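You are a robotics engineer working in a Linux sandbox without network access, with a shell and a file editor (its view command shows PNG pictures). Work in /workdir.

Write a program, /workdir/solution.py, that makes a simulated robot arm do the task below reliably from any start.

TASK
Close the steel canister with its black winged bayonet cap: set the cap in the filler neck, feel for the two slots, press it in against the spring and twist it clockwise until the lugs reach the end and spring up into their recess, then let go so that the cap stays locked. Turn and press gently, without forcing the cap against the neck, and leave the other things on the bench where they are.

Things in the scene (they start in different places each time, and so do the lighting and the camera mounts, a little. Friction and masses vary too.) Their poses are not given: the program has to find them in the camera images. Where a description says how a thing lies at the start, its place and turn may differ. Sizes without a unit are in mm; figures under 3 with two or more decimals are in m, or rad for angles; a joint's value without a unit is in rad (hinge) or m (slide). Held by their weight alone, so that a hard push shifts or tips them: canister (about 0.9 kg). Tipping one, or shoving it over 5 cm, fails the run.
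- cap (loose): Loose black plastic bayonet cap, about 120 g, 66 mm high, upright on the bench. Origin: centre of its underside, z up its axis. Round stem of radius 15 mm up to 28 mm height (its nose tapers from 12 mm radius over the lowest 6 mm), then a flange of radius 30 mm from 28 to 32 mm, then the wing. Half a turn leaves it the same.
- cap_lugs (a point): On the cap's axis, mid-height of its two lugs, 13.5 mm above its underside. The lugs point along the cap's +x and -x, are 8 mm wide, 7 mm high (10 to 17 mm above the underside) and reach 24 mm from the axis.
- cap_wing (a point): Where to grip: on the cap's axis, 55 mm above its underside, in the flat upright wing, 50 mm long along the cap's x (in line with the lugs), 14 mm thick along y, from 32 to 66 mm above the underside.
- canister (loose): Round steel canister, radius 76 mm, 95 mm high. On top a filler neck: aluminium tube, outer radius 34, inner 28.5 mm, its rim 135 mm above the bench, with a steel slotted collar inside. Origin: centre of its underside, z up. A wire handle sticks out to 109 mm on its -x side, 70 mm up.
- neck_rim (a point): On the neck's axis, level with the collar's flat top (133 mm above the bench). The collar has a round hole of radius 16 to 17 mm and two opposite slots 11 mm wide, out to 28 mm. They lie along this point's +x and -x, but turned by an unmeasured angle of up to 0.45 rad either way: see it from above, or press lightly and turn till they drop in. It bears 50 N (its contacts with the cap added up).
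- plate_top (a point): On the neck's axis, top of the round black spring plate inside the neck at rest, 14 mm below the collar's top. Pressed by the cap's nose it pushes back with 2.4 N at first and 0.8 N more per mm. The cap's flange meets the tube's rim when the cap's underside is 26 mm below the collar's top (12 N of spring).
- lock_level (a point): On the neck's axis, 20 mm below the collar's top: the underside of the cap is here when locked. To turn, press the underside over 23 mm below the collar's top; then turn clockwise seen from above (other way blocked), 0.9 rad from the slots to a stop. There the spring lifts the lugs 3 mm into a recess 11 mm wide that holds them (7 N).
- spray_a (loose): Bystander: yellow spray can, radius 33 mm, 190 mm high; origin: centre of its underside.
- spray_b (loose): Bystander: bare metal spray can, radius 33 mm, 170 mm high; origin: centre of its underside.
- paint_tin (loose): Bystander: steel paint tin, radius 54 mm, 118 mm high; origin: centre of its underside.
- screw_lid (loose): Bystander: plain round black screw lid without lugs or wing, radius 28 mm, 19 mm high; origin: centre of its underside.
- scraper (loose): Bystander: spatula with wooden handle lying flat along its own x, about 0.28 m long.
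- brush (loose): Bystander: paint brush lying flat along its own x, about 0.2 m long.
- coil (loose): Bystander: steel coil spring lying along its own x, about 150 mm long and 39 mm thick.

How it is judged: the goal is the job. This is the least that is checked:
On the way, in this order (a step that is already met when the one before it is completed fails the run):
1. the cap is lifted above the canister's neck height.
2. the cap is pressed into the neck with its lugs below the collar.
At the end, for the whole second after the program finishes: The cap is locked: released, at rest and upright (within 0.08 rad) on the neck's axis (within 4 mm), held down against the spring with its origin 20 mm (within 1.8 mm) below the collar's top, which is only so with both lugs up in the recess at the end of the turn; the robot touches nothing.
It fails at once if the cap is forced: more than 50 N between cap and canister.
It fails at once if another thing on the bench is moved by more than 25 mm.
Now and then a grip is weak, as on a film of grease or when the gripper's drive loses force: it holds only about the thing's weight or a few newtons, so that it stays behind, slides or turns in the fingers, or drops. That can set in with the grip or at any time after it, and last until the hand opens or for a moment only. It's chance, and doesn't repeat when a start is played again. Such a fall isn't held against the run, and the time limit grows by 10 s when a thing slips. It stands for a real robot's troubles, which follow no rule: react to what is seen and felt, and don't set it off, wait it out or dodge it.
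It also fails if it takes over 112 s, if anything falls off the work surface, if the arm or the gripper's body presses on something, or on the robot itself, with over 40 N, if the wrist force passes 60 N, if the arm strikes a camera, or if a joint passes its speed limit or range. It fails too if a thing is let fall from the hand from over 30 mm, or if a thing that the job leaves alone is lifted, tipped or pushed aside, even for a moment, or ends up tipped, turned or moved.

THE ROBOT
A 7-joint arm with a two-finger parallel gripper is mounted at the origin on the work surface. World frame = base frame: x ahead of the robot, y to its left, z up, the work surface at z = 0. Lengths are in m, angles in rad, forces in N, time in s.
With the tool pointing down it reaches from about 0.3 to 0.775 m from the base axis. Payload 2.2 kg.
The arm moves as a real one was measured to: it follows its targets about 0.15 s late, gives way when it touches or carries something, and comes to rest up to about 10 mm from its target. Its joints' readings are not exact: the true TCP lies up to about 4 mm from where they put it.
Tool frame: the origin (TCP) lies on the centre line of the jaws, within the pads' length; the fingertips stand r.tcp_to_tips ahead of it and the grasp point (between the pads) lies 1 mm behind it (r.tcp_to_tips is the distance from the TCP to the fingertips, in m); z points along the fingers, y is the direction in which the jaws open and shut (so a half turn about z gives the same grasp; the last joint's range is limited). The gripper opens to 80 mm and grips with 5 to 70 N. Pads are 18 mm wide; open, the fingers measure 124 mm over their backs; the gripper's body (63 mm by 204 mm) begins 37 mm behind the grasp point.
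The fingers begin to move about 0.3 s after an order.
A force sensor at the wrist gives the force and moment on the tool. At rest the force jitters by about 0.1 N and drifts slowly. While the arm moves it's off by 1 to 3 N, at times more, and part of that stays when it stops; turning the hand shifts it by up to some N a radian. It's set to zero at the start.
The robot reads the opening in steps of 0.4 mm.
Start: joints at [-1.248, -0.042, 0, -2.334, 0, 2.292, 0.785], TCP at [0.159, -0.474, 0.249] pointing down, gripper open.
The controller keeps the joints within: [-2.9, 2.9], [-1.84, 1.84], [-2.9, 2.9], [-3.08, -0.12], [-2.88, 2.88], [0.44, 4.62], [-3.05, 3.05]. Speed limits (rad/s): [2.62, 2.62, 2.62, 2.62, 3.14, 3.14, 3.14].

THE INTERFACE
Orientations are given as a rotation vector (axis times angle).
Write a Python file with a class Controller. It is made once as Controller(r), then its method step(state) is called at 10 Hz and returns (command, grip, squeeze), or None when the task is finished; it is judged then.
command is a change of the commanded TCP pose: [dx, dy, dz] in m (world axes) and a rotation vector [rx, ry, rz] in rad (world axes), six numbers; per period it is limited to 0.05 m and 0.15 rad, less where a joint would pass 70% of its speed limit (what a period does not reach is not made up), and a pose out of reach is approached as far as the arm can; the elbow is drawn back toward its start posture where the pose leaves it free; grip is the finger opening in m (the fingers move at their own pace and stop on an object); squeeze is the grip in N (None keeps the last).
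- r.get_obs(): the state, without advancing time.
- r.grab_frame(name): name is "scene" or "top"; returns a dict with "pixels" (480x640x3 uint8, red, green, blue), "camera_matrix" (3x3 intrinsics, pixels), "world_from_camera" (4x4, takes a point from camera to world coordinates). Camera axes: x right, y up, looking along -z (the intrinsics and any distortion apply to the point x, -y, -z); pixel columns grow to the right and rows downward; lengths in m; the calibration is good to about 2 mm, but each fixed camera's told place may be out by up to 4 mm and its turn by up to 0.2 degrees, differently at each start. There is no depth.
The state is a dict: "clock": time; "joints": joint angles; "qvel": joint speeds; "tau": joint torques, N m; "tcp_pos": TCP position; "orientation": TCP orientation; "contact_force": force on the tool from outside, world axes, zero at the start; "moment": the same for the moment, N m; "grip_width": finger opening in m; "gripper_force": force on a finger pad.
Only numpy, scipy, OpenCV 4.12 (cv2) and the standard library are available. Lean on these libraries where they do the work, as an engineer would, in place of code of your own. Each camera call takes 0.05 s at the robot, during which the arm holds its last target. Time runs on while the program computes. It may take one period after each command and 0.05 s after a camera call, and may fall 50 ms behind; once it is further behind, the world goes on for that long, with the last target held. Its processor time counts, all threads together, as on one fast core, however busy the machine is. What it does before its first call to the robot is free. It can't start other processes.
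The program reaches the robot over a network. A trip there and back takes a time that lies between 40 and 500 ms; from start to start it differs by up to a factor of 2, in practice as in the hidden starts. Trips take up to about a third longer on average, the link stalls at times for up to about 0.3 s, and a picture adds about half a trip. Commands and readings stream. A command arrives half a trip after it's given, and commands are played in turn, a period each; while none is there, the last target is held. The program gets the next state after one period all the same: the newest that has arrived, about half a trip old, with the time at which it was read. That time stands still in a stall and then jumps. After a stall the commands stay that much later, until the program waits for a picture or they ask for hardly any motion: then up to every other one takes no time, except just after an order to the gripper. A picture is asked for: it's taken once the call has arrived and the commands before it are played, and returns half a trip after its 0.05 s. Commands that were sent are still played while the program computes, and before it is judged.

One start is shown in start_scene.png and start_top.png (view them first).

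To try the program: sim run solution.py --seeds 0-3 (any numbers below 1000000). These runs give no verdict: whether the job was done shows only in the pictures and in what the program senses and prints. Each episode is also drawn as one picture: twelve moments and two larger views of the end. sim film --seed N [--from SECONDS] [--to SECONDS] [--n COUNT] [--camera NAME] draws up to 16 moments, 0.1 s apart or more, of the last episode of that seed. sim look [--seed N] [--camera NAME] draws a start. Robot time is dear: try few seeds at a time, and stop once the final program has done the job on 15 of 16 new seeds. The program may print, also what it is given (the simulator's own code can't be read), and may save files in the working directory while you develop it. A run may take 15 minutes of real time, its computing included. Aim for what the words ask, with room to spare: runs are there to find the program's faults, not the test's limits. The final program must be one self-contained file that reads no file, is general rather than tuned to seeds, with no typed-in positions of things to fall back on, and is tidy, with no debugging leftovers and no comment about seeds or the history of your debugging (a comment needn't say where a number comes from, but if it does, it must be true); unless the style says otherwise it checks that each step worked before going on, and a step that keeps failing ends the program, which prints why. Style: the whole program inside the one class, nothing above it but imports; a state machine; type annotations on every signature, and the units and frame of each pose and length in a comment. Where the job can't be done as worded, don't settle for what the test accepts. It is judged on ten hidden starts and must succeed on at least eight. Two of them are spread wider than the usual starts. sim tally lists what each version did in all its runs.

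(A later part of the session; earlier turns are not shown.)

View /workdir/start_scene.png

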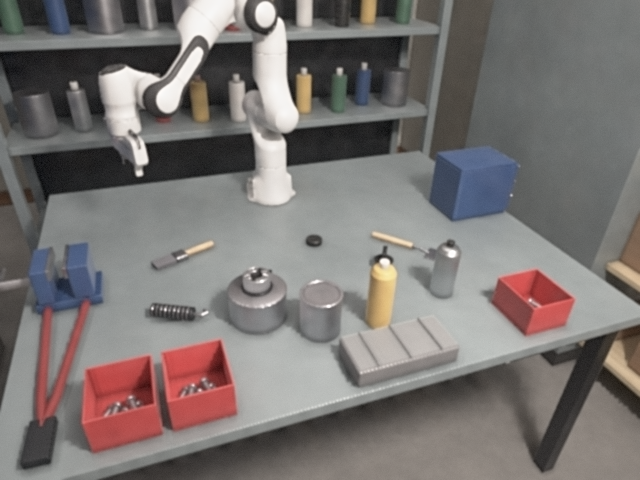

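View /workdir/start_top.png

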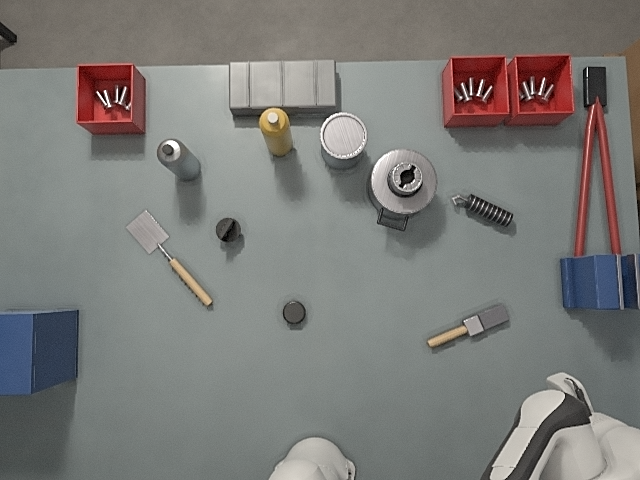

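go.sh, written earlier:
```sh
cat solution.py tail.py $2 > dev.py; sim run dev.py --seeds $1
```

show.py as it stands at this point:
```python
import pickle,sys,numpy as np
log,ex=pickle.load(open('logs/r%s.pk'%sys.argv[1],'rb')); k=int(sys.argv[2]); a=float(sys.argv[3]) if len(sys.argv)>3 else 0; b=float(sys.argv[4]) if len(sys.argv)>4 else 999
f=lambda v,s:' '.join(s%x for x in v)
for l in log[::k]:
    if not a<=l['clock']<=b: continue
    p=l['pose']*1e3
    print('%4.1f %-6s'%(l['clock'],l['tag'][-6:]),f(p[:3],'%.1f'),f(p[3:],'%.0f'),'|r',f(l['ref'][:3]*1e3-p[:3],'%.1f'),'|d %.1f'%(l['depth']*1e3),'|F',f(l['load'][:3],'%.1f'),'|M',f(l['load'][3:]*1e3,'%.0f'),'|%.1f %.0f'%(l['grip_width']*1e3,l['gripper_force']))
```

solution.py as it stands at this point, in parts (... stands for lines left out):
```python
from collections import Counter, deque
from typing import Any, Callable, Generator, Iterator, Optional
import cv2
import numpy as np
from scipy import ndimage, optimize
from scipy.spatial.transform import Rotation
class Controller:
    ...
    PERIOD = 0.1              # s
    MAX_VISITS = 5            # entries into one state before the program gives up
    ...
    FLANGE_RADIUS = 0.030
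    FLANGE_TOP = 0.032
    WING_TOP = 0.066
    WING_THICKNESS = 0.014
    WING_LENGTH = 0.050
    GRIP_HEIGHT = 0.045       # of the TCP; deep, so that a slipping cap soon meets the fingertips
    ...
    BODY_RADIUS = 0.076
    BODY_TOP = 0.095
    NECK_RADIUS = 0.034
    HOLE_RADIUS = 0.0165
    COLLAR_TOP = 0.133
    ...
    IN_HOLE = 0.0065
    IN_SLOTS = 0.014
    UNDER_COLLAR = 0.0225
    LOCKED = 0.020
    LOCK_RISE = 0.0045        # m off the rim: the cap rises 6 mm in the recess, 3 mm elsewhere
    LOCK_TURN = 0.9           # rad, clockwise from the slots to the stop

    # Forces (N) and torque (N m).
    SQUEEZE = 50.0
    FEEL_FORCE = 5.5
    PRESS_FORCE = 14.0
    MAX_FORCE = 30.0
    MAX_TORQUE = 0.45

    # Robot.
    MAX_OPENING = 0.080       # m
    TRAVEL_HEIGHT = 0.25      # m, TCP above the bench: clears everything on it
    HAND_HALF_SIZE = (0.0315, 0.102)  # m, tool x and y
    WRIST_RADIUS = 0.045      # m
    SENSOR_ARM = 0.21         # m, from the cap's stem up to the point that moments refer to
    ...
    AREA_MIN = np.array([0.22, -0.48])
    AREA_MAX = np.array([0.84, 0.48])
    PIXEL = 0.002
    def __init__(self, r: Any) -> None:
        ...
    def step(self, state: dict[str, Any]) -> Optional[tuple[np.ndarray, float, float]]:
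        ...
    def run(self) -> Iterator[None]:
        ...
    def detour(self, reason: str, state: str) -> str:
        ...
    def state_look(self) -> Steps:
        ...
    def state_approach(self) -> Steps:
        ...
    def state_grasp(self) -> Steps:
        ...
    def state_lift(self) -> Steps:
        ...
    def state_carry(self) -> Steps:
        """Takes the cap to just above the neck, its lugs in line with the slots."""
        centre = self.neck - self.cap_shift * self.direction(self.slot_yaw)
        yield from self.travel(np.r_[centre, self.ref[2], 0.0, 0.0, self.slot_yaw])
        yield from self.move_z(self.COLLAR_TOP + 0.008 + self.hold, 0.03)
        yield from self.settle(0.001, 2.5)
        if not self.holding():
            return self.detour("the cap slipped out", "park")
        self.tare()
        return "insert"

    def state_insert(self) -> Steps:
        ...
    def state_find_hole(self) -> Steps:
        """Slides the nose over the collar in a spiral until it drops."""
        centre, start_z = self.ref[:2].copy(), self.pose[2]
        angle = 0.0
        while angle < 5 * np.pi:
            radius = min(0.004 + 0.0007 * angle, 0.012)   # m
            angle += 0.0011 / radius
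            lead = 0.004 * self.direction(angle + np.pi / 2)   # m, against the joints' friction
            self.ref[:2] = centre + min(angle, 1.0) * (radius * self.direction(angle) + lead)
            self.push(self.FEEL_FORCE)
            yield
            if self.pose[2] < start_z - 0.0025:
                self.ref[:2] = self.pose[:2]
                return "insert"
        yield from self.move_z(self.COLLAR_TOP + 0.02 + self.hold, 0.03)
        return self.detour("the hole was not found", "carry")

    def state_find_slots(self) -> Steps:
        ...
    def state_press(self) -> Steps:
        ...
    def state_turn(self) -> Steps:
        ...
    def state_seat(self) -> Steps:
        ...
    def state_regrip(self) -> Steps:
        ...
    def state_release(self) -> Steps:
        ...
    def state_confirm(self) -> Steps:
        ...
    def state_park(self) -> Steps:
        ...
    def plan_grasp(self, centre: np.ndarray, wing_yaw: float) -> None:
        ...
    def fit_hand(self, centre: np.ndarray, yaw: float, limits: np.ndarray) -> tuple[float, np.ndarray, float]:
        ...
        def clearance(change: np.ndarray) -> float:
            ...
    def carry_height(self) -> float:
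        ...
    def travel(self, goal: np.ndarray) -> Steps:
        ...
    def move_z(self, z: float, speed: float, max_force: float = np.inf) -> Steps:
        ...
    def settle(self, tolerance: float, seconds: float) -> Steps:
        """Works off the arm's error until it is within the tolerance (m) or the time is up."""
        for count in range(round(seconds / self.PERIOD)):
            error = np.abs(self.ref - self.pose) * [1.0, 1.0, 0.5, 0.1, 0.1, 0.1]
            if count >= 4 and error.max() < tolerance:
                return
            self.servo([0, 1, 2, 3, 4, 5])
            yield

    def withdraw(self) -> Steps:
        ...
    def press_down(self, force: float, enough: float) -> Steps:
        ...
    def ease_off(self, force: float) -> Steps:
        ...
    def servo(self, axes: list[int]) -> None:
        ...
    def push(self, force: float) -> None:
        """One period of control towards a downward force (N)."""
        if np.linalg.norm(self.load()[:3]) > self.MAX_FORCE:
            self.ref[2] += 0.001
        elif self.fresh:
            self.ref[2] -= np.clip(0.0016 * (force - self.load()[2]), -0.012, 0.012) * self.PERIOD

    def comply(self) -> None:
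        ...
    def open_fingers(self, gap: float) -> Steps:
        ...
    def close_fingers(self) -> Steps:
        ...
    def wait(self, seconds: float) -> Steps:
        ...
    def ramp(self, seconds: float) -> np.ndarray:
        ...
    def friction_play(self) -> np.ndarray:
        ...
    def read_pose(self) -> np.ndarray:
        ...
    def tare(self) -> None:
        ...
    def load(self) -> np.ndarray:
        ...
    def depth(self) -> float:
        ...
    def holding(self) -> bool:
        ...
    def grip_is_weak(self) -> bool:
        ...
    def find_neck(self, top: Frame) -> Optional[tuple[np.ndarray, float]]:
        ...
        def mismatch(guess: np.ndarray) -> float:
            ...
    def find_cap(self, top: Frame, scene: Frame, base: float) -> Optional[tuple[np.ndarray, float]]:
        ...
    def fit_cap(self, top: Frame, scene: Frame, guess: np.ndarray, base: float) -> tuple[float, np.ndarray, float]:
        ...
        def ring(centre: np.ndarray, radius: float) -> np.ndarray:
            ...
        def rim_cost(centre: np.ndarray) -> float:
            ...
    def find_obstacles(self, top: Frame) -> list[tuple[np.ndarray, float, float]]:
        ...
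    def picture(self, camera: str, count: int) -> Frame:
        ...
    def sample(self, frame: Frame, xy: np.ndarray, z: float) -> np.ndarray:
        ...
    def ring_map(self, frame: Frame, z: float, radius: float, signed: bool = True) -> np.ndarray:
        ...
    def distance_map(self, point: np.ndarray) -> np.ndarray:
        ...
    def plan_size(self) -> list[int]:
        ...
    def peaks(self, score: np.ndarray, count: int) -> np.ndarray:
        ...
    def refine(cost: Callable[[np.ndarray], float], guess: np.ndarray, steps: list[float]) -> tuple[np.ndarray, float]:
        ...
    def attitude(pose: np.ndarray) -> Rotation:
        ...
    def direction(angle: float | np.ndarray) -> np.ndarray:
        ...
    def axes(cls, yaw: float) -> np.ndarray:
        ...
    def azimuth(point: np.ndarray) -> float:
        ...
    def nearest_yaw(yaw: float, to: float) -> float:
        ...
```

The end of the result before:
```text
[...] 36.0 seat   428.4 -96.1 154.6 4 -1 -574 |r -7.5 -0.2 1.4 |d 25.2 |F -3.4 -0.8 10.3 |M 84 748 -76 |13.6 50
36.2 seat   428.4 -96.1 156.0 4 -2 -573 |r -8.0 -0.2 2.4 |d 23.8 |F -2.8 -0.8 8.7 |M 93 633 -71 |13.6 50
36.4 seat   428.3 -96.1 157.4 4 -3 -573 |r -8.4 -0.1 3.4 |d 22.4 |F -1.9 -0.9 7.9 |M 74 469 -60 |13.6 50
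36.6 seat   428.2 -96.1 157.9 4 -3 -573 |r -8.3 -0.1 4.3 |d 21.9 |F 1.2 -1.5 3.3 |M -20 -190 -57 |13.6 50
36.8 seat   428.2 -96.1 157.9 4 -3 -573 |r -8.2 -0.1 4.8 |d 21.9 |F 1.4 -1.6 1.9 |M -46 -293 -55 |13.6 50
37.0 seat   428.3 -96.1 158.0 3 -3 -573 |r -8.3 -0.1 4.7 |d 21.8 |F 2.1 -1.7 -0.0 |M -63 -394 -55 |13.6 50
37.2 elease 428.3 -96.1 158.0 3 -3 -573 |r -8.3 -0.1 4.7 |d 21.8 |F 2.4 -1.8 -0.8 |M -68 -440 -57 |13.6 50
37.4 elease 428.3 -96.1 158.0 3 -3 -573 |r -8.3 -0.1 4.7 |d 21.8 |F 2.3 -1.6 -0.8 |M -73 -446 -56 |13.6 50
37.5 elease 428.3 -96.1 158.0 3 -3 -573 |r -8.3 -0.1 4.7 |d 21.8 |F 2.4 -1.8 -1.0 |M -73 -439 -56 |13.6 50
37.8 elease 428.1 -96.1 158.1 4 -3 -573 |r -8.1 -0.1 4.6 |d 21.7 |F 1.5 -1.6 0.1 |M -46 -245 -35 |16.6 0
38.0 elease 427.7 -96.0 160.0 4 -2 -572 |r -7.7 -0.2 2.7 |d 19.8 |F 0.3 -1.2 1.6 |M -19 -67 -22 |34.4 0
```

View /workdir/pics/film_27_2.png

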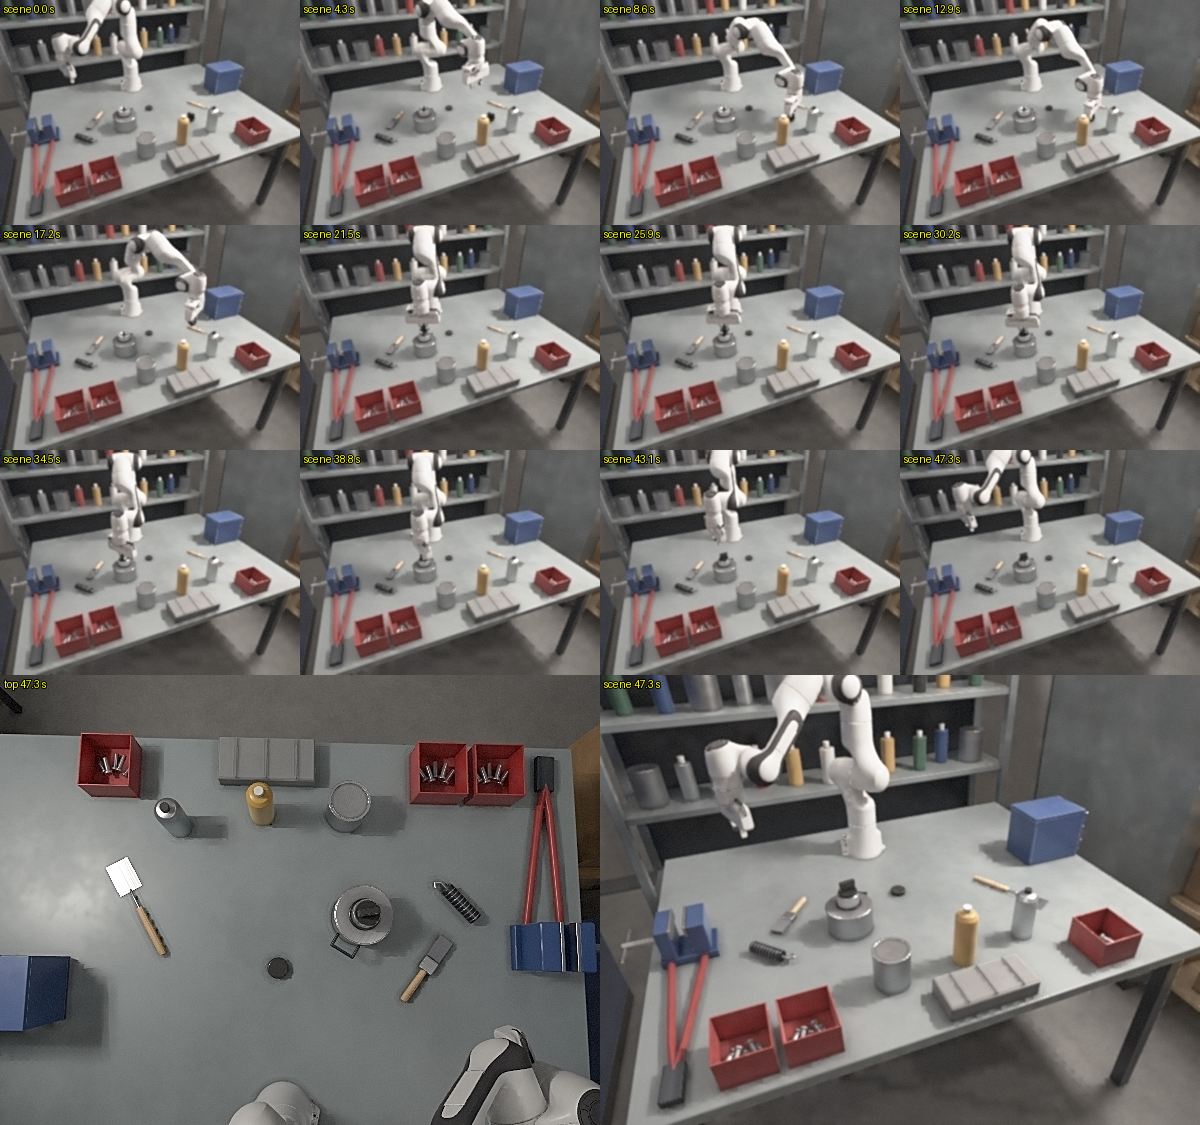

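```bash
cd /workdir; cat > ed.py <<'E'
class Ed:
    def __init__(s): s.s=open('/workdir/solution.py').read()
    def rep(s,a,b):
        assert a in s.s,a
        s.s=s.s.replace(a,b)
    def between(s,a,b,t):
        i=s.s.index(a); j=s.s.index(b,i); s.s=s.s[:i]+t+s.s[j:]
    def save(s): open('/workdir/solution.py','w').write(s.s)
E
python3 - <<'E'
from ed import Ed
e=Ed()
e.rep('''self.hold, 0.03)
        yield from self.settle(0.001, 2.5)
''','''self.hold, 0.018)
        yield from self.settle(0.0012, 1.2)
''')
e.rep('''            error = np.abs(self.ref - self.pose) * [1.0, 1.0, 0.5, 0.1, 0.1, 0.1]
''','''            error = np.abs(self.ref - self.pose) * [1.0, 1.0, 0.3, 0.06, 0.06, 0.06]
''')
e.rep("            self.servo([0, 1, 2, 3, 4, 5])\n","            self.servo([0, 1, 2, 3, 4, 5] if error[2] > tolerance / 2 else [0, 1, 3, 4, 5])\n")
e.rep("np.clip(0.0016 * (force - self.load()[2]), -0.012, 0.012)","np.clip(0.0014 * (force - self.load()[2]), -0.012, 0.008)")
e.rep("PRESS_FORCE = 14.0","PRESS_FORCE = 13.5")
e.save()
E
cat > diff.py <<'E'
import pickle,sys,numpy as np,cv2
o=[]
for i in sys.argv[1:]:
    log,pics=pickle.load(open('logs/r%s.pk'%i,'rb')); t=[p[2] for p in pics if p[1]=='top']
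    a,b=t[0].mean(2),t[-1].mean(2)
    im=np.clip(np.dstack([a,a,b])*1.2,0,255).astype(np.uint8)[100:370,110:530]; im=im.copy(); cv2.putText(im,i,(2,14),0,.5,(0,255,255)); o.append(im)
while len(o)%4: o.append(o[0]*0)
cv2.imwrite('z.png',np.vstack([np.hstack(o[j:j+4]) for j in range(0,len(o),4)]))
E
bash go.sh 254,219,229,223,211,3,4,5 | grep -v drawn
```

```text
seed 254: ran (46.68 s, 0.17 s of it while the program computed)
  peaks (forces smoothed over 0.04 s; joint_speed as a share of its limit): {'wrist_N': 18.57, 'joint_speed': 0.29}
  printed:
    log 3
      14.0 end grasp d 133.2 turned -1.49 off  F [-0.1 -0.1  0.1] Mz -0.00 w 49.5 gf 50
    23.1 s, insert: the nose is on the collar; going to 'find_hole'.
      23.1 end insert d 1.2 turned -0.00 off [-0.5  0.8] F [-0.8  0.9  5.2] Mz 0.01 w 49.5 gf 50
      27.2 end insert d 14.3 turned 0.01 off [-5.  -5.2] F [-0.2  0.5 -0.3] Mz 0.01 w 49.5 gf 50
      30.9 end press d 27.4 turned 0.01 off [-5.7 -5. ] F [-2.7  0.5 16. ] Mz -0.02 w 49.5 gf 50
      36.0 end turn d 27.2 turned 0.97 off [-7.5 -3.1] F [-0.7 -0.5 14.3] Mz 0.17 w 49.5 gf 50
      39.3 end seat d 21.3 turned 1.00 off [-7.6 -2.9] F [ 0.9 -1.8  0.1] Mz 0.01 w 49.5 gf 50
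    Done: the cap is locked.
seed 219: ran (51.06 s, 0.05 s of it while the program computed)
  peaks (forces smoothed over 0.04 s; joint_speed as a share of its limit): {'wrist_N': 15.13, 'joint_speed': 0.4}
  printed:
    log 6
    13.5 s, grasp: the grip is weak; going to 'grasp'.
    15.4 s, grasp: the grip is weak; going to 'grasp'.
    17.3 s, grasp: the grip is weak; going to 'grasp'.
      18.5 end grasp d 133.3 turned 0.56 off  F [0.1 0.1 0.1] Mz -0.00 w 49.5 gf 50
      31.9 end insert d 14.4 turned -0.01 off [ 1.8 -2.9] F [ 0.8 -0.7  0.3] Mz 0.01 w 49.5 gf 50
      35.6 end press d 27.0 turned -0.01 off [ 1.5 -3. ] F [-0.9  0.3 14.5] Mz -0.00 w 49.5 gf 50
      40.3 end turn d 26.6 turned 0.94 off [ 1.5 -3.8] F [-0.  -0.2 14.5] Mz 0.18 w 49.5 gf 50
      43.4 end seat d 20.9 turned 0.94 off [ 2. -3.] F [ 1.7 -1.6  0.2] Mz -0.01 w 49.5 gf 50
    Done: the cap is locked.
seed 229: ran (48.2 s, 0.13 s of it while the program computed)
  peaks (forces smoothed over 0.04 s; joint_speed as a share of its limit): {'wrist_N': 15.97, 'joint_speed': 0.36}
  printed:
    log 4
      11.9 end grasp d 133.3 turned 0.18 off  F [ 0.   0.1 -0.1] Mz -0.00 w 13.6 gf 50
    23.8 s, insert: the nose is on the collar; going to 'find_hole'.
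      23.8 end insert d 0.6 turned -0.00 off [-5.8  1.2] F [-0.9 -0.4  5.4] Mz 0.01 w 13.6 gf 50
      28.2 end insert d 14.0 turned 0.00 off [-7.4 -2.5] F [-0.3 -0.7  2.2] Mz 0.01 w 13.6 gf 50
      31.6 end press d 26.2 turned 0.00 off [-7.9 -2.5] F [-1.7  0.6 14.5] Mz 0.00 w 13.6 gf 50
      36.5 end turn d 25.8 turned 0.95 off [-2.7  3.2] F [-0.2  0.7 15.6] Mz 0.18 w 13.6 gf 50
      40.3 end seat d 19.9 turned 0.96 off [-2.   3.2] F [ 0.6 -0.7 -0.6] Mz 0.04 w 13.6 gf 50
    Done: the cap is locked.
seed 223: ran (45.84 s, 0.06 s of it while the program computed)
  peaks (forces smoothed over 0.04 s; joint_speed as a share of its limit): {'wrist_N': 15.73, 'joint_speed': 0.37}
  printed:
    log 5
      11.6 end grasp d 133.2 turned -0.43 off  F [ 0.1 -0.   0.2] Mz 0.00 w 13.6 gf 50
    21.3 s, insert: the nose is on the collar; going to 'find_hole'.
      21.3 end insert d -0.4 turned 0.00 off [ 0.6 -0.8] F [ 0.3 -0.2  5.7] Mz 0.00 w 13.6 gf 50
      27.2 end insert d 14.3 turned 0.01 off [-2.3 -1.3] F [0.8 1.7 3.5] Mz 0.01 w 13.6 gf 50
      30.3 end press d 25.2 turned 0.01 off [-2.3 -1.2] F [-2.2  0.  14.9] Mz 0.01 w 13.6 gf 50
      35.2 end turn d 25.0 turned 0.97 off [-2.4 -1.6] F [-0.2 -1.2 14.2] Mz 0.17 w 13.6 gf 50
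      38.5 end seat d 19.0 turned 0.99 off [-2.4 -1.9] F [ 1.2 -0.8 -0. ] Mz 0.02 w 13.6 gf 50
    Done: the cap is locked.
seed 211: ran (46.05 s, 0.1 s of it while the program computed)
  peaks (forces smoothed over 0.04 s; joint_speed as a share of its limit): {'wrist_N': 18.81, 'joint_speed': 0.6}
  printed:
    log 7
      13.3 end grasp d 133.2 turned 1.22 off  F [-0.1 -0.   0.2] Mz 0.00 w 49.5 gf 50
    22.8 s, insert: the nose is on the collar; going to 'find_hole'.
      22.8 end insert d 1.2 turned -0.00 off [ 0.6 -0. ] F [-0.3 -0.2  5.2] Mz 0.01 w 49.5 gf 50
      27.3 end insert d 14.6 turned 0.01 off [ 4.9 -6.7] F [ 2.1 -0.7  1. ] Mz -0.01 w 49.5 gf 50
      30.6 end press d 26.9 turned 0.01 off [ 5.1 -6.7] F [-3.3  0.3 13.8] Mz 0.01 w 49.5 gf 50
      35.2 end turn d 27.0 turned 0.92 off [ 2.2 -4.5] F [-1.6  0.4 14.3] Mz 0.23 w 49.5 gf 50
      38.4 end seat d 20.8 turned 0.93 off [ 2.2 -4.4] F [ 0.7 -0.3 -0.8] Mz -0.04 w 49.5 gf 50
    Done: the cap is locked.
seed 3: ran (38.89 s, 0.21 s of it while the program computed)
  peaks (forces smoothed over 0.04 s; joint_speed as a share of its limit): {'wrist_N': 18.45, 'joint_speed': 0.28}
  printed:
    log 8
      11.1 end grasp d 133.1 turned -1.34 off  F [-0.1  0.1  0.1] Mz 0.00 w 13.6 gf 50
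      20.9 end insert d 14.1 turned 0.00 off [-0.2 -0.2] F [0.  0.  0.3] Mz 0.00 w 13.6 gf 50
      24.5 end press d 26.9 turned 0.00 off [-0.7 -0.1] F [-3.9  1.2 17.4] Mz 0.01 w 13.6 gf 50
      29.1 end turn d 27.0 turned 0.94 off [-0.1  1.3] F [-0.6 -0.  14.7] Mz 0.15 w 13.6 gf 50
      32.3 end seat d 20.8 turned 0.96 off [-0.6  1.5] F [ 1.4 -1.4 -0.6] Mz 0.02 w 13.6 gf 50
    Done: the cap is locked.
seed 4: ran (41.0 s, 0.26 s of it while the program computed)
  peaks (forces smoothed over 0.04 s; joint_speed as a share of its limit): {'wrist_N': 14.56, 'joint_speed': 0.31}
  printed:
    log 9
      12.5 end grasp d 133.3 turned -0.39 off  F [-0.   0.   0.3] Mz -0.00 w 13.6 gf 50
      22.1 end insert d 14.1 turned 0.01 off [0.6 0.6] F [-0.5  0.4  2.5] Mz 0.00 w 13.6 gf 50
      25.6 end press d 26.2 turned 0.00 off [0.  0.8] F [-1.2  0.8 14.5] Mz 0.01 w 13.6 gf 50
      30.2 end turn d 25.9 turned 0.95 off [2.4 1.2] F [ 1.3  1.4 14.5] Mz 0.19 w 13.6 gf 50
      33.8 end seat d 19.9 turned 0.97 off [3.3 0.9] F [-0.2  0.4  0.3] Mz 0.09 w 13.6 gf 50
    Done: the cap is locked.
seed 5: ran (39.98 s, 0.31 s of it while the program computed)
  peaks (forces smoothed over 0.04 s; joint_speed as a share of its limit): {'wrist_N': 15.46, 'joint_speed': 0.45}
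  printed:
    log 10
      11.4 end grasp d 133.3 turned 0.39 off  F [-0.1 -0.1  0.9] Mz 0.00 w 13.6 gf 50
      21.3 end insert d 14.5 turned 0.00 off [ 0.4 -1.4] F [-0.1 -0.2  3.4] Mz -0.01 w 13.6 gf 50
      24.4 end press d 25.4 turned -0.00 off [-0.1 -1.2] F [-1.5  1.  15.4] Mz -0.02 w 13.6 gf 50
      29.4 end turn d 25.3 turned 0.97 off [ 0.8 -2.8] F [ 2.3  0.6 14.3] Mz 0.13 w 13.6 gf 50
      33.1 end seat d 19.5 turned 0.98 off [ 0.8 -2.7] F [ 1.8 -0.3 -1. ] Mz -0.03 w 13.6 gf 50
    Done: the cap is locked.
8 run
```

```bash
cd /workdir; python3 diff.py 3 4 5 6 7 8 9 10; python3 show.py 6 2 11.5 21; echo; python3 show.py 5 3 20 28; echo;  python3 show.py 7 3 3 16
```

View /workdir/z.png

```text
11.6 grasp  676.8 183.8 45.3 2 -5 1344 |r -0.3 -0.0 -0.3 |d 133.1 |F 0.1 -0.5 0.2 |M -3 -1 -4 |80.1 0
11.8 grasp  677.6 184.1 45.2 2 -7 1344 |r -1.1 -0.3 -0.2 |d 133.2 |F -0.0 0.0 0.1 |M -1 -4 -5 |80.1 0
12.0 grasp  678.0 184.2 45.0 2 -7 1344 |r -1.5 -0.4 -0.0 |d 133.3 |F -0.1 0.2 -0.1 |M 3 -1 -4 |80.1 0
12.2 grasp  678.1 184.2 45.0 2 -7 1344 |r -1.6 -0.4 -0.0 |d 133.3 |F -0.4 -0.1 -0.2 |M 1 3 -8 |71.4 0
12.4 grasp  678.2 184.2 45.1 2 -8 1344 |r -1.7 -0.4 -0.1 |d 133.2 |F -0.4 -0.0 0.0 |M 12 31 -8 |49.9 48
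12.6 grasp  678.2 184.2 45.1 2 -8 1344 |r -1.7 -0.4 -0.1 |d 133.2 |F -0.1 -0.2 0.2 |M -14 41 -3 |49.5 50
12.8 grasp  678.2 184.2 45.1 2 -8 1344 |r -1.7 -0.4 -0.1 |d 133.2 |F -0.2 -0.1 0.1 |M -3 4 -3 |49.9 25
13.0 grasp  678.2 184.2 45.1 2 -8 1344 |r -1.7 -0.4 -0.1 |d 133.2 |F -0.2 -0.1 0.3 |M -10 24 -1 |49.9 25
13.2 grasp  678.2 184.2 45.1 2 -8 1344 |r -1.7 -0.4 -0.1 |d 133.2 |F -0.2 -0.3 0.3 |M -11 31 -5 |49.9 25
13.4 grasp  678.2 184.2 45.1 2 -7 1344 |r -1.7 -0.4 -0.1 |d 133.2 |F -0.1 -0.1 0.2 |M -10 23 -1 |51.4 0
13.6 grasp  678.2 184.3 45.0 2 -7 1344 |r -1.7 -0.5 -0.0 |d 133.3 |F -0.1 -0.0 0.0 |M -1 -2 -5 |61.6 0
13.8 grasp  678.2 184.2 45.0 2 -7 1344 |r -1.7 -0.4 -0.0 |d 133.3 |F -0.0 -0.2 -0.2 |M 1 0 -1 |62.0 0
14.0 grasp  678.2 184.2 45.0 2 -7 1344 |r -1.7 -0.4 -0.0 |d 133.3 |F -0.1 -0.1 0.1 |M -2 4 -4 |60.5 0
14.2 grasp  678.2 184.2 45.0 2 -7 1344 |r -1.7 -0.4 -0.0 |d 133.3 |F -0.1 -0.1 -0.1 |M -1 19 3 |49.5 50
14.4 grasp  678.2 184.3 45.0 2 -7 1344 |r -1.7 -0.5 -0.0 |d 133.3 |F -0.3 -0.0 0.1 |M -2 29 -4 |49.9 16
14.6 grasp  678.2 184.2 45.0 2 -7 1344 |r -1.7 -0.4 -0.0 |d 133.3 |F -0.3 0.1 0.2 |M -3 22 -2 |49.9 14
14.8 grasp  678.2 184.2 45.0 2 -7 1344 |r -1.7 -0.4 -0.0 |d 133.3 |F -0.1 -0.1 0.1 |M -3 30 -4 |49.9 14
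15.0 grasp  678.2 184.3 45.0 2 -7 1344 |r -1.7 -0.5 -0.0 |d 133.3 |F -0.1 -0.0 0.3 |M -9 32 -4 |49.9 14
15.2 grasp  678.2 184.3 45.0 2 -7 1344 |r -1.7 -0.5 -0.0 |d 133.3 |F -0.2 0.1 0.3 |M -5 25 -2 |51.0 0
15.4 grasp  678.2 184.3 45.0 2 -7 1344 |r -1.7 -0.5 -0.0 |d 133.3 |F -0.2 0.0 -0.1 |M -4 3 -6 |61.6 0
15.6 grasp  678.2 184.3 45.0 2 -7 1344 |r -1.7 -0.5 -0.0 |d 133.3 |F -0.2 0.0 -0.0 |M -3 1 -1 |62.0 0
15.8 grasp  678.2 184.3 45.0 2 -7 1344 |r -1.7 -0.5 -0.0 |d 133.3 |F -0.3 -0.1 -0.1 |M -6 7 -1 |62.0 0
16.0 grasp  678.2 184.2 45.0 2 -7 1344 |r -1.7 -0.4 -0.0 |d 133.3 |F -0.1 -0.1 -0.1 |M 4 2 -5 |52.9 0
16.2 grasp  678.2 184.3 45.0 2 -7 1344 |r -1.7 -0.5 -0.0 |d 133.3 |F -0.4 -0.1 0.1 |M -8 41 -6 |49.5 50
16.4 grasp  678.2 184.3 45.0 2 -7 1344 |r -1.7 -0.5 0.0 |d 133.3 |F -0.4 -0.0 0.2 |M -11 72 -1 |49.9 9
16.6 grasp  678.2 184.3 45.0 2 -7 1344 |r -1.7 -0.5 0.0 |d 133.3 |F -0.3 -0.1 -0.2 |M -5 71 -7 |49.9 9
16.8 grasp  678.2 184.3 45.0 2 -7 1344 |r -1.7 -0.5 0.0 |d 133.3 |F -0.4 -0.3 0.2 |M -8 69 -7 |49.9 9
17.0 grasp  678.2 184.3 45.0 2 -7 1344 |r -1.7 -0.5 -0.0 |d 133.3 |F -0.3 -0.0 0.0 |M -12 66 -2 |49.9 9
17.2 grasp  678.2 184.3 45.0 2 -7 1344 |r -1.7 -0.5 -0.0 |d 133.3 |F -0.0 0.0 -0.0 |M -4 -5 -3 |58.2 0
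17.4 grasp  678.2 184.2 45.0 2 -7 1344 |r -1.7 -0.4 0.0 |d 133.3 |F -0.1 -0.0 0.0 |M -5 3 -4 |62.0 0
17.6 grasp  678.2 184.3 45.0 2 -7 1344 |r -1.7 -0.5 0.0 |d 133.3 |F -0.1 0.0 0.0 |M 3 0 -1 |62.0 0
17.8 grasp  678.2 184.3 45.0 2 -7 1344 |r -1.7 -0.5 0.0 |d 133.3 |F 0.1 0.0 0.0 |M -2 -2 -1 |61.2 0
18.0 grasp  678.2 184.2 45.0 2 -7 1344 |r -1.7 -0.4 -0.0 |d 133.3 |F -0.0 0.0 0.1 |M -3 19 -1 |49.5 50
18.2 grasp  678.2 184.3 45.0 2 -7 1344 |r -1.7 -0.5 -0.0 |d 133.3 |F -0.3 -0.1 0.0 |M -11 47 -4 |49.5 50
18.4 grasp  678.2 184.2 45.0 2 -7 1344 |r -1.7 -0.5 0.0 |d 133.3 |F -0.1 -0.1 0.2 |M -4 41 -3 |49.5 50
18.6 lift   678.2 184.3 45.0 2 -7 1344 |r -1.7 -0.5 5.3 |d 133.3 |F 0.0 -0.0 0.1 |M -8 0 1 |49.5 50
18.8 lift   678.2 184.2 45.0 2 -7 1344 |r -1.7 -0.4 13.4 |d 133.3 |F 0.0 0.1 -0.2 |M -0 6 0 |49.5 50
19.0 lift   677.6 184.0 46.1 0 -0 1344 |r -1.1 -0.2 13.9 |d 132.2 |F 0.1 0.5 -1.6 |M 7 -35 -1 |49.5 50
19.2 lift   678.4 184.2 54.5 -1 2 1344 |r -1.9 -0.4 5.5 |d 123.8 |F 0.3 0.0 -1.4 |M 13 -62 4 |49.5 50
19.4 lift   678.3 184.3 58.9 -2 4 1344 |r -1.8 -0.5 1.1 |d 119.4 |F 0.3 0.0 -1.1 |M 19 -65 4 |49.5 50
19.6 lift   678.0 184.3 58.8 -2 6 1344 |r -1.5 -0.5 1.2 |d 119.6 |F 0.1 0.1 -1.4 |M 12 -62 1 |49.5 50
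19.8 lift   678.0 184.3 58.8 -2 6 1344 |r -1.5 -0.5 9.9 |d 119.6 |F -0.1 0.2 -1.2 |M 15 -65 -3 |49.5 50
20.0 lift   678.0 184.3 58.8 -2 6 1344 |r -1.5 -0.5 32.8 |d 119.6 |F 0.2 0.1 -1.2 |M 11 -60 -2 |49.5 50
20.2 lift   679.0 184.5 62.7 -1 3 1344 |r -2.5 -0.7 61.3 |d 115.6 |F 0.7 -0.1 -2.1 |M 9 -46 -1 |49.5 50
20.4 lift   681.7 185.0 85.2 -1 -2 1344 |r -5.2 -1.2 76.0 |d 93.2 |F -0.0 -0.2 -2.7 |M 14 -50 -0 |49.5 50
20.6 lift   682.9 185.2 119.7 -2 -4 1344 |r -6.4 -1.4 78.6 |d 58.6 |F -1.2 -0.3 -0.8 |M 17 -59 3 |49.5 50
20.8 lift   681.7 184.8 157.4 -3 -4 1344 |r -5.2 -1.0 73.3 |d 20.9 |F -0.4 0.4 -0.2 |M 18 -54 2 |49.5 50
21.0 lift   678.3 183.7 195.1 -4 -3 1343 |r -1.8 0.1 58.5 |d -16.8 |F 0.0 0.2 -1.9 |M 17 -55 -2 |49.5 50

20.0 insert 667.6 -112.3 189.7 -6 5 -52 |r -3.5 1.3 -3.3 |d -4.1 |F -0.0 -0.1 -0.2 |M 29 4 0 |13.6 50
20.3 insert 666.4 -112.0 188.1 -4 8 -53 |r -2.2 1.0 -4.1 |d -2.5 |F -0.5 0.1 -0.2 |M 24 -4 -2 |13.6 50
20.6 insert 665.2 -111.7 186.5 -1 11 -54 |r -0.9 0.7 -4.8 |d -0.9 |F 0.2 -0.2 1.4 |M -3 -54 -6 |13.6 50
20.9 insert 665.0 -111.8 186.2 1 11 -54 |r -0.7 0.7 -6.2 |d -0.6 |F 0.5 -0.3 3.4 |M -45 -126 -7 |13.6 50
21.2 insert 664.8 -111.8 186.1 1 7 -53 |r -0.4 0.7 -6.7 |d -0.5 |F 0.3 -0.4 5.2 |M -67 -53 -0 |13.6 50
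21.5 d_hole 664.8 -111.9 186.0 1 6 -53 |r -0.1 5.4 -6.4 |d -0.3 |F 0.1 -0.2 6.5 |M -51 6 1 |13.6 50
21.8 d_hole 664.8 -111.9 185.9 2 6 -53 |r -3.9 5.9 -5.6 |d -0.3 |F -0.2 -0.4 7.4 |M -35 61 1 |13.6 50
22.1 d_hole 665.0 -110.6 186.1 -1 6 -52 |r -6.8 1.9 -5.0 |d -0.5 |F -0.2 -1.8 7.3 |M -397 120 9 |13.6 50
22.4 d_hole 664.1 -107.4 186.2 -0 3 -53 |r -6.5 -5.0 -4.4 |d -0.6 |F 1.3 -0.7 6.8 |M -172 -275 -9 |13.6 50
22.7 d_hole 661.3 -107.8 186.3 0 2 -54 |r -2.4 -8.1 -4.1 |d -0.7 |F 1.2 0.4 6.0 |M 183 -313 -13 |13.6 50
23.0 d_hole 659.0 -110.3 186.3 2 4 -58 |r 2.5 -7.9 -4.0 |d -0.7 |F 0.6 1.1 5.9 |M 348 -147 -14 |13.6 50
23.3 d_hole 658.4 -113.3 186.3 2 4 -63 |r 6.7 -5.8 -3.9 |d -0.7 |F -0.0 1.3 5.6 |M 371 -8 -11 |13.6 50
23.6 d_hole 658.0 -115.6 186.2 3 4 -67 |r 10.6 -2.7 -4.1 |d -0.6 |F -0.2 1.4 4.7 |M 312 4 -11 |13.6 50
23.9 d_hole 658.0 -116.3 186.3 2 4 -67 |r 13.4 0.2 -5.0 |d -0.7 |F -0.3 0.7 2.8 |M 210 39 -7 |13.6 50
24.2 d_hole 658.3 -116.3 186.5 1 4 -65 |r 14.7 3.4 -6.7 |d -0.8 |F -0.4 0.2 1.1 |M 40 94 1 |13.6 50
24.5 d_hole 661.4 -115.0 185.7 0 1 -61 |r 11.9 5.6 -7.8 |d -0.1 |F -0.1 -0.3 1.0 |M -94 17 -1 |13.6 50
24.8 d_hole 664.1 -114.0 183.8 -0 1 -58 |r 8.2 7.8 -8.0 |d 1.8 |F 0.5 -1.5 0.5 |M -337 -130 10 |13.6 50
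25.1 insert 664.8 -113.3 183.5 -3 1 -53 |r 0.0 -0.4 -9.5 |d 2.1 |F -0.0 -2.7 1.9 |M -737 -62 21 |13.6 50
25.4 insert 665.0 -111.0 182.8 -2 2 -52 |r -0.1 -3.7 -10.6 |d 2.8 |F 0.2 -3.3 2.7 |M -746 -35 17 |13.6 50
25.7 insert 664.4 -109.5 180.5 -0 5 -54 |r 0.6 -6.1 -10.0 |d 5.1 |F 1.1 -1.7 2.0 |M -486 -228 10 |13.6 50
26.0 insert 661.8 -112.2 176.2 -0 5 -58 |r 3.9 -3.2 -8.0 |d 9.5 |F 2.1 0.9 0.3 |M 212 -498 -3 |13.6 50
26.3 insert 661.7 -112.3 175.6 -0 4 -58 |r 4.5 -2.9 -9.0 |d 10.0 |F 2.1 1.3 0.3 |M 295 -526 -5 |13.6 50
26.6 insert 661.8 -112.3 173.4 -0 4 -58 |r 5.2 -2.3 -9.2 |d 12.2 |F 1.9 1.8 0.5 |M 377 -540 1 |13.6 50
26.9 insert 661.8 -112.4 172.5 -1 4 -58 |r 5.6 -1.7 -10.3 |d 13.1 |F 1.1 1.6 2.3 |M 397 -334 -3 |13.6 50
27.2 press  661.9 -112.3 171.3 -0 5 -58 |r 6.1 -1.3 -11.0 |d 14.3 |F 0.8 1.7 3.5 |M 348 -284 7 |13.6 50
27.5 press  661.9 -112.3 170.3 -0 5 -58 |r 6.3 -0.9 -12.4 |d 15.3 |F 0.7 1.1 3.9 |M 263 -184 5 |13.6 50
27.8 press  661.9 -112.3 169.2 -0 5 -58 |r 6.5 -0.6 -13.7 |d 16.4 |F 0.2 0.6 4.7 |M 177 -89 6 |13.6 50

 3.3 proach 334.0 -212.5 246.3 4 18 -658 |r 145.8 234.6 3.2 |d -68.3 |F -0.1 1.1 0.6 |M 5 -17 -0 |80.1 0
 3.6 proach 394.8 -98.1 251.9 -16 7 -401 |r 146.3 214.8 -2.2 |d -73.9 |F 0.8 1.4 0.4 |M 44 30 4 |80.1 0
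 3.9 proach 456.4 9.5 257.9 -6 -14 -167 |r 130.6 177.7 -8.0 |d -79.9 |F -0.7 0.8 0.8 |M 82 53 1 |80.1 0
 4.2 proach 519.1 101.9 256.9 7 -31 51 |r 91.3 121.5 -6.9 |d -78.9 |F -0.5 -0.5 0.5 |M 40 81 8 |80.1 0
 4.5 proach 572.2 180.9 254.3 26 -33 234 |r 39.9 45.0 -4.3 |d -76.3 |F 0.5 0.5 0.8 |M 31 69 12 |80.1 0
 4.8 proach 601.6 220.3 250.9 26 -21 311 |r 10.4 5.7 -0.9 |d -72.9 |F 0.2 0.8 0.7 |M 30 39 8 |80.1 0
 5.1 proach 609.8 223.9 249.0 13 -16 331 |r 2.3 2.1 1.0 |d -71.0 |F 0.2 0.4 -0.1 |M -1 51 5 |80.1 0
 5.4 proach 612.1 222.6 247.8 -4 -21 339 |r -0.1 3.3 -6.7 |d -69.8 |F -0.8 -0.5 -0.2 |M -11 29 -6 |80.1 0
 5.7 proach 615.4 223.7 247.4 -12 -26 348 |r -3.3 2.2 -29.4 |d -69.4 |F -0.2 -0.1 0.1 |M 13 29 -5 |80.1 0
 6.0 proach 615.3 224.4 242.4 -14 -19 354 |r -3.2 1.5 -56.3 |d -64.4 |F -0.6 -0.6 0.7 |M 18 23 -4 |80.1 0
 6.2 proach 612.4 224.4 224.6 -20 9 357 |r -0.4 1.5 -74.0 |d -46.6 |F -0.6 -1.1 0.0 |M 16 -3 -7 |80.1 0
 6.6 proach 612.7 226.0 193.2 -16 27 357 |r -0.6 -0.1 -76.3 |d -15.2 |F -0.3 -0.2 0.2 |M 20 -52 -3 |80.1 0
 6.9 proach 611.9 226.8 156.8 -9 32 356 |r 0.1 -0.8 -66.5 |d 21.2 |F -0.3 0.4 -0.5 |M 12 -50 -6 |80.1 0
 7.2 proach 611.6 227.2 124.2 -1 27 353 |r 0.5 -1.2 -48.1 |d 53.8 |F -0.2 0.6 0.6 |M -2 -40 -7 |80.1 0
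 7.5 proach 611.7 227.2 92.6 5 16 350 |r 0.4 -1.3 -17.6 |d 85.4 |F -1.1 -0.8 -0.8 |M -17 -33 -9 |80.1 0
 7.7 proach 612.2 227.2 79.7 8 8 349 |r -0.1 -1.3 -4.7 |d 98.3 |F -0.9 -0.3 0.4 |M -22 -16 -0 |80.1 0
 8.1 proach 613.8 227.3 73.8 9 -4 347 |r -1.7 -1.4 1.2 |d 104.2 |F -0.6 -0.4 -0.2 |M -20 2 -1 |80.1 0
 8.4 proach 614.0 226.9 72.9 6 -8 347 |r -1.9 -1.0 2.1 |d 105.1 |F -0.7 -0.2 0.0 |M -21 7 -0 |80.1 0
 8.7 proach 613.9 226.6 72.3 4 -9 347 |r -1.8 -0.7 2.7 |d 105.7 |F -0.7 -0.2 0.1 |M -17 10 -4 |80.1 0
 9.0 proach 613.7 226.4 72.0 3 -9 348 |r -1.7 -0.5 3.0 |d 106.0 |F -0.4 -0.2 0.1 |M -15 9 -2 |80.1 0
 9.3 proach 613.6 226.3 71.8 2 -8 349 |r -1.5 -0.4 1.3 |d 106.2 |F -0.1 0.2 0.1 |M 3 2 -3 |80.1 0
 9.6 proach 613.5 226.3 71.6 2 -8 349 |r -1.5 -0.4 -6.5 |d 106.4 |F 0.1 0.1 -0.1 |M 2 -0 -2 |80.1 0
 9.9 proach 613.4 226.3 71.4 2 -8 350 |r -1.4 -0.4 -16.5 |d 106.6 |F 0.1 0.1 -0.1 |M -0 -9 -2 |80.1 0
10.2 proach 610.3 225.2 67.7 -1 0 350 |r 1.7 0.7 -20.8 |d 110.3 |F 0.1 0.4 0.1 |M 1 -10 -2 |80.1 0
10.5 proach 607.4 224.1 56.8 -4 10 350 |r 4.7 1.8 -11.8 |d 121.2 |F -0.3 0.2 0.7 |M 4 -25 -1 |80.1 0
10.8 proach 606.3 223.8 48.6 -3 10 349 |r 5.8 2.1 -3.6 |d 129.4 |F -0.2 -0.3 0.2 |M 2 -28 -6 |80.1 0
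11.0 proach 606.7 223.9 46.1 -2 8 349 |r 5.4 2.0 -1.1 |d 131.9 |F -0.2 0.2 0.0 |M 5 -23 1 |80.1 0
11.4 proach 609.0 224.8 46.5 -0 4 349 |r 3.0 1.1 -1.5 |d 131.5 |F -0.2 -0.3 0.1 |M -1 -18 -6 |80.1 0
11.7 proach 611.0 225.5 45.8 1 1 349 |r 1.1 0.4 -0.8 |d 132.2 |F -0.1 -0.0 -0.1 |M 7 -17 -2 |80.1 0
12.0 grasp  612.0 225.9 45.7 1 -1 349 |r 0.1 -0.0 -0.7 |d 133.1 |F 0.2 -0.1 0.2 |M 3 -13 -3 |80.1 0
12.3 grasp  612.9 226.3 45.6 1 -2 349 |r -0.8 -0.3 -0.6 |d 133.2 |F -0.0 0.2 -0.0 |M 2 -7 1 |80.1 0
12.6 grasp  613.0 226.3 45.5 1 -2 349 |r -0.9 -0.4 -0.5 |d 133.3 |F 0.1 -0.0 -0.1 |M 3 -12 -6 |64.3 0
12.9 grasp  613.1 226.2 45.5 1 -2 349 |r -1.0 -0.3 -0.5 |d 133.2 |F -0.2 -0.1 0.2 |M -16 8 1 |49.5 50
13.2 grasp  613.1 226.2 45.5 1 -2 349 |r -1.0 -0.3 -0.5 |d 133.2 |F -0.3 -0.2 0.3 |M -30 35 -0 |49.5 50
13.5 lift   613.1 226.2 45.5 1 -2 349 |r -1.0 -0.3 9.2 |d 133.2 |F -0.1 0.0 0.1 |M -8 23 1 |49.5 50
13.8 lift   613.0 226.2 45.6 1 -1 349 |r -0.9 -0.3 14.4 |d 133.1 |F -0.0 0.1 -0.6 |M 10 -4 0 |49.5 50
14.1 lift   613.9 226.5 53.5 -0 0 349 |r -1.8 -0.6 6.5 |d 125.3 |F 0.5 0.4 -1.5 |M 31 -45 -7 |49.5 50
14.4 lift   613.6 226.5 58.8 -2 4 349 |r -1.6 -0.6 1.2 |d 120.0 |F 0.3 0.2 -1.4 |M 33 -46 0 |49.5 50
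14.7 lift   613.6 226.5 58.8 -2 4 349 |r -1.5 -0.6 24.0 |d 120.0 |F 0.2 0.0 -1.2 |M 30 -47 0 |49.5 50
15.0 lift   613.8 226.6 59.6 -2 3 349 |r -1.8 -0.7 73.3 |d 119.2 |F 0.2 0.1 -1.9 |M 33 -33 -1 |49.5 50
15.3 lift   617.9 227.7 95.1 -1 -4 349 |r -5.9 -1.8 87.8 |d 83.6 |F -0.2 0.0 -3.2 |M 32 -38 -4 |49.5 50
15.6 lift   617.8 227.5 148.9 -3 -5 349 |r -5.8 -1.6 56.8 |d 29.8 |F 0.1 0.1 -0.6 |M 37 -43 -0 |49.5 50
15.9 lift   613.5 225.9 194.1 -5 -2 348 |r -1.5 0.0 11.7 |d -15.3 |F 0.7 0.8 -1.3 |M 38 -34 -1 |49.5 50
```

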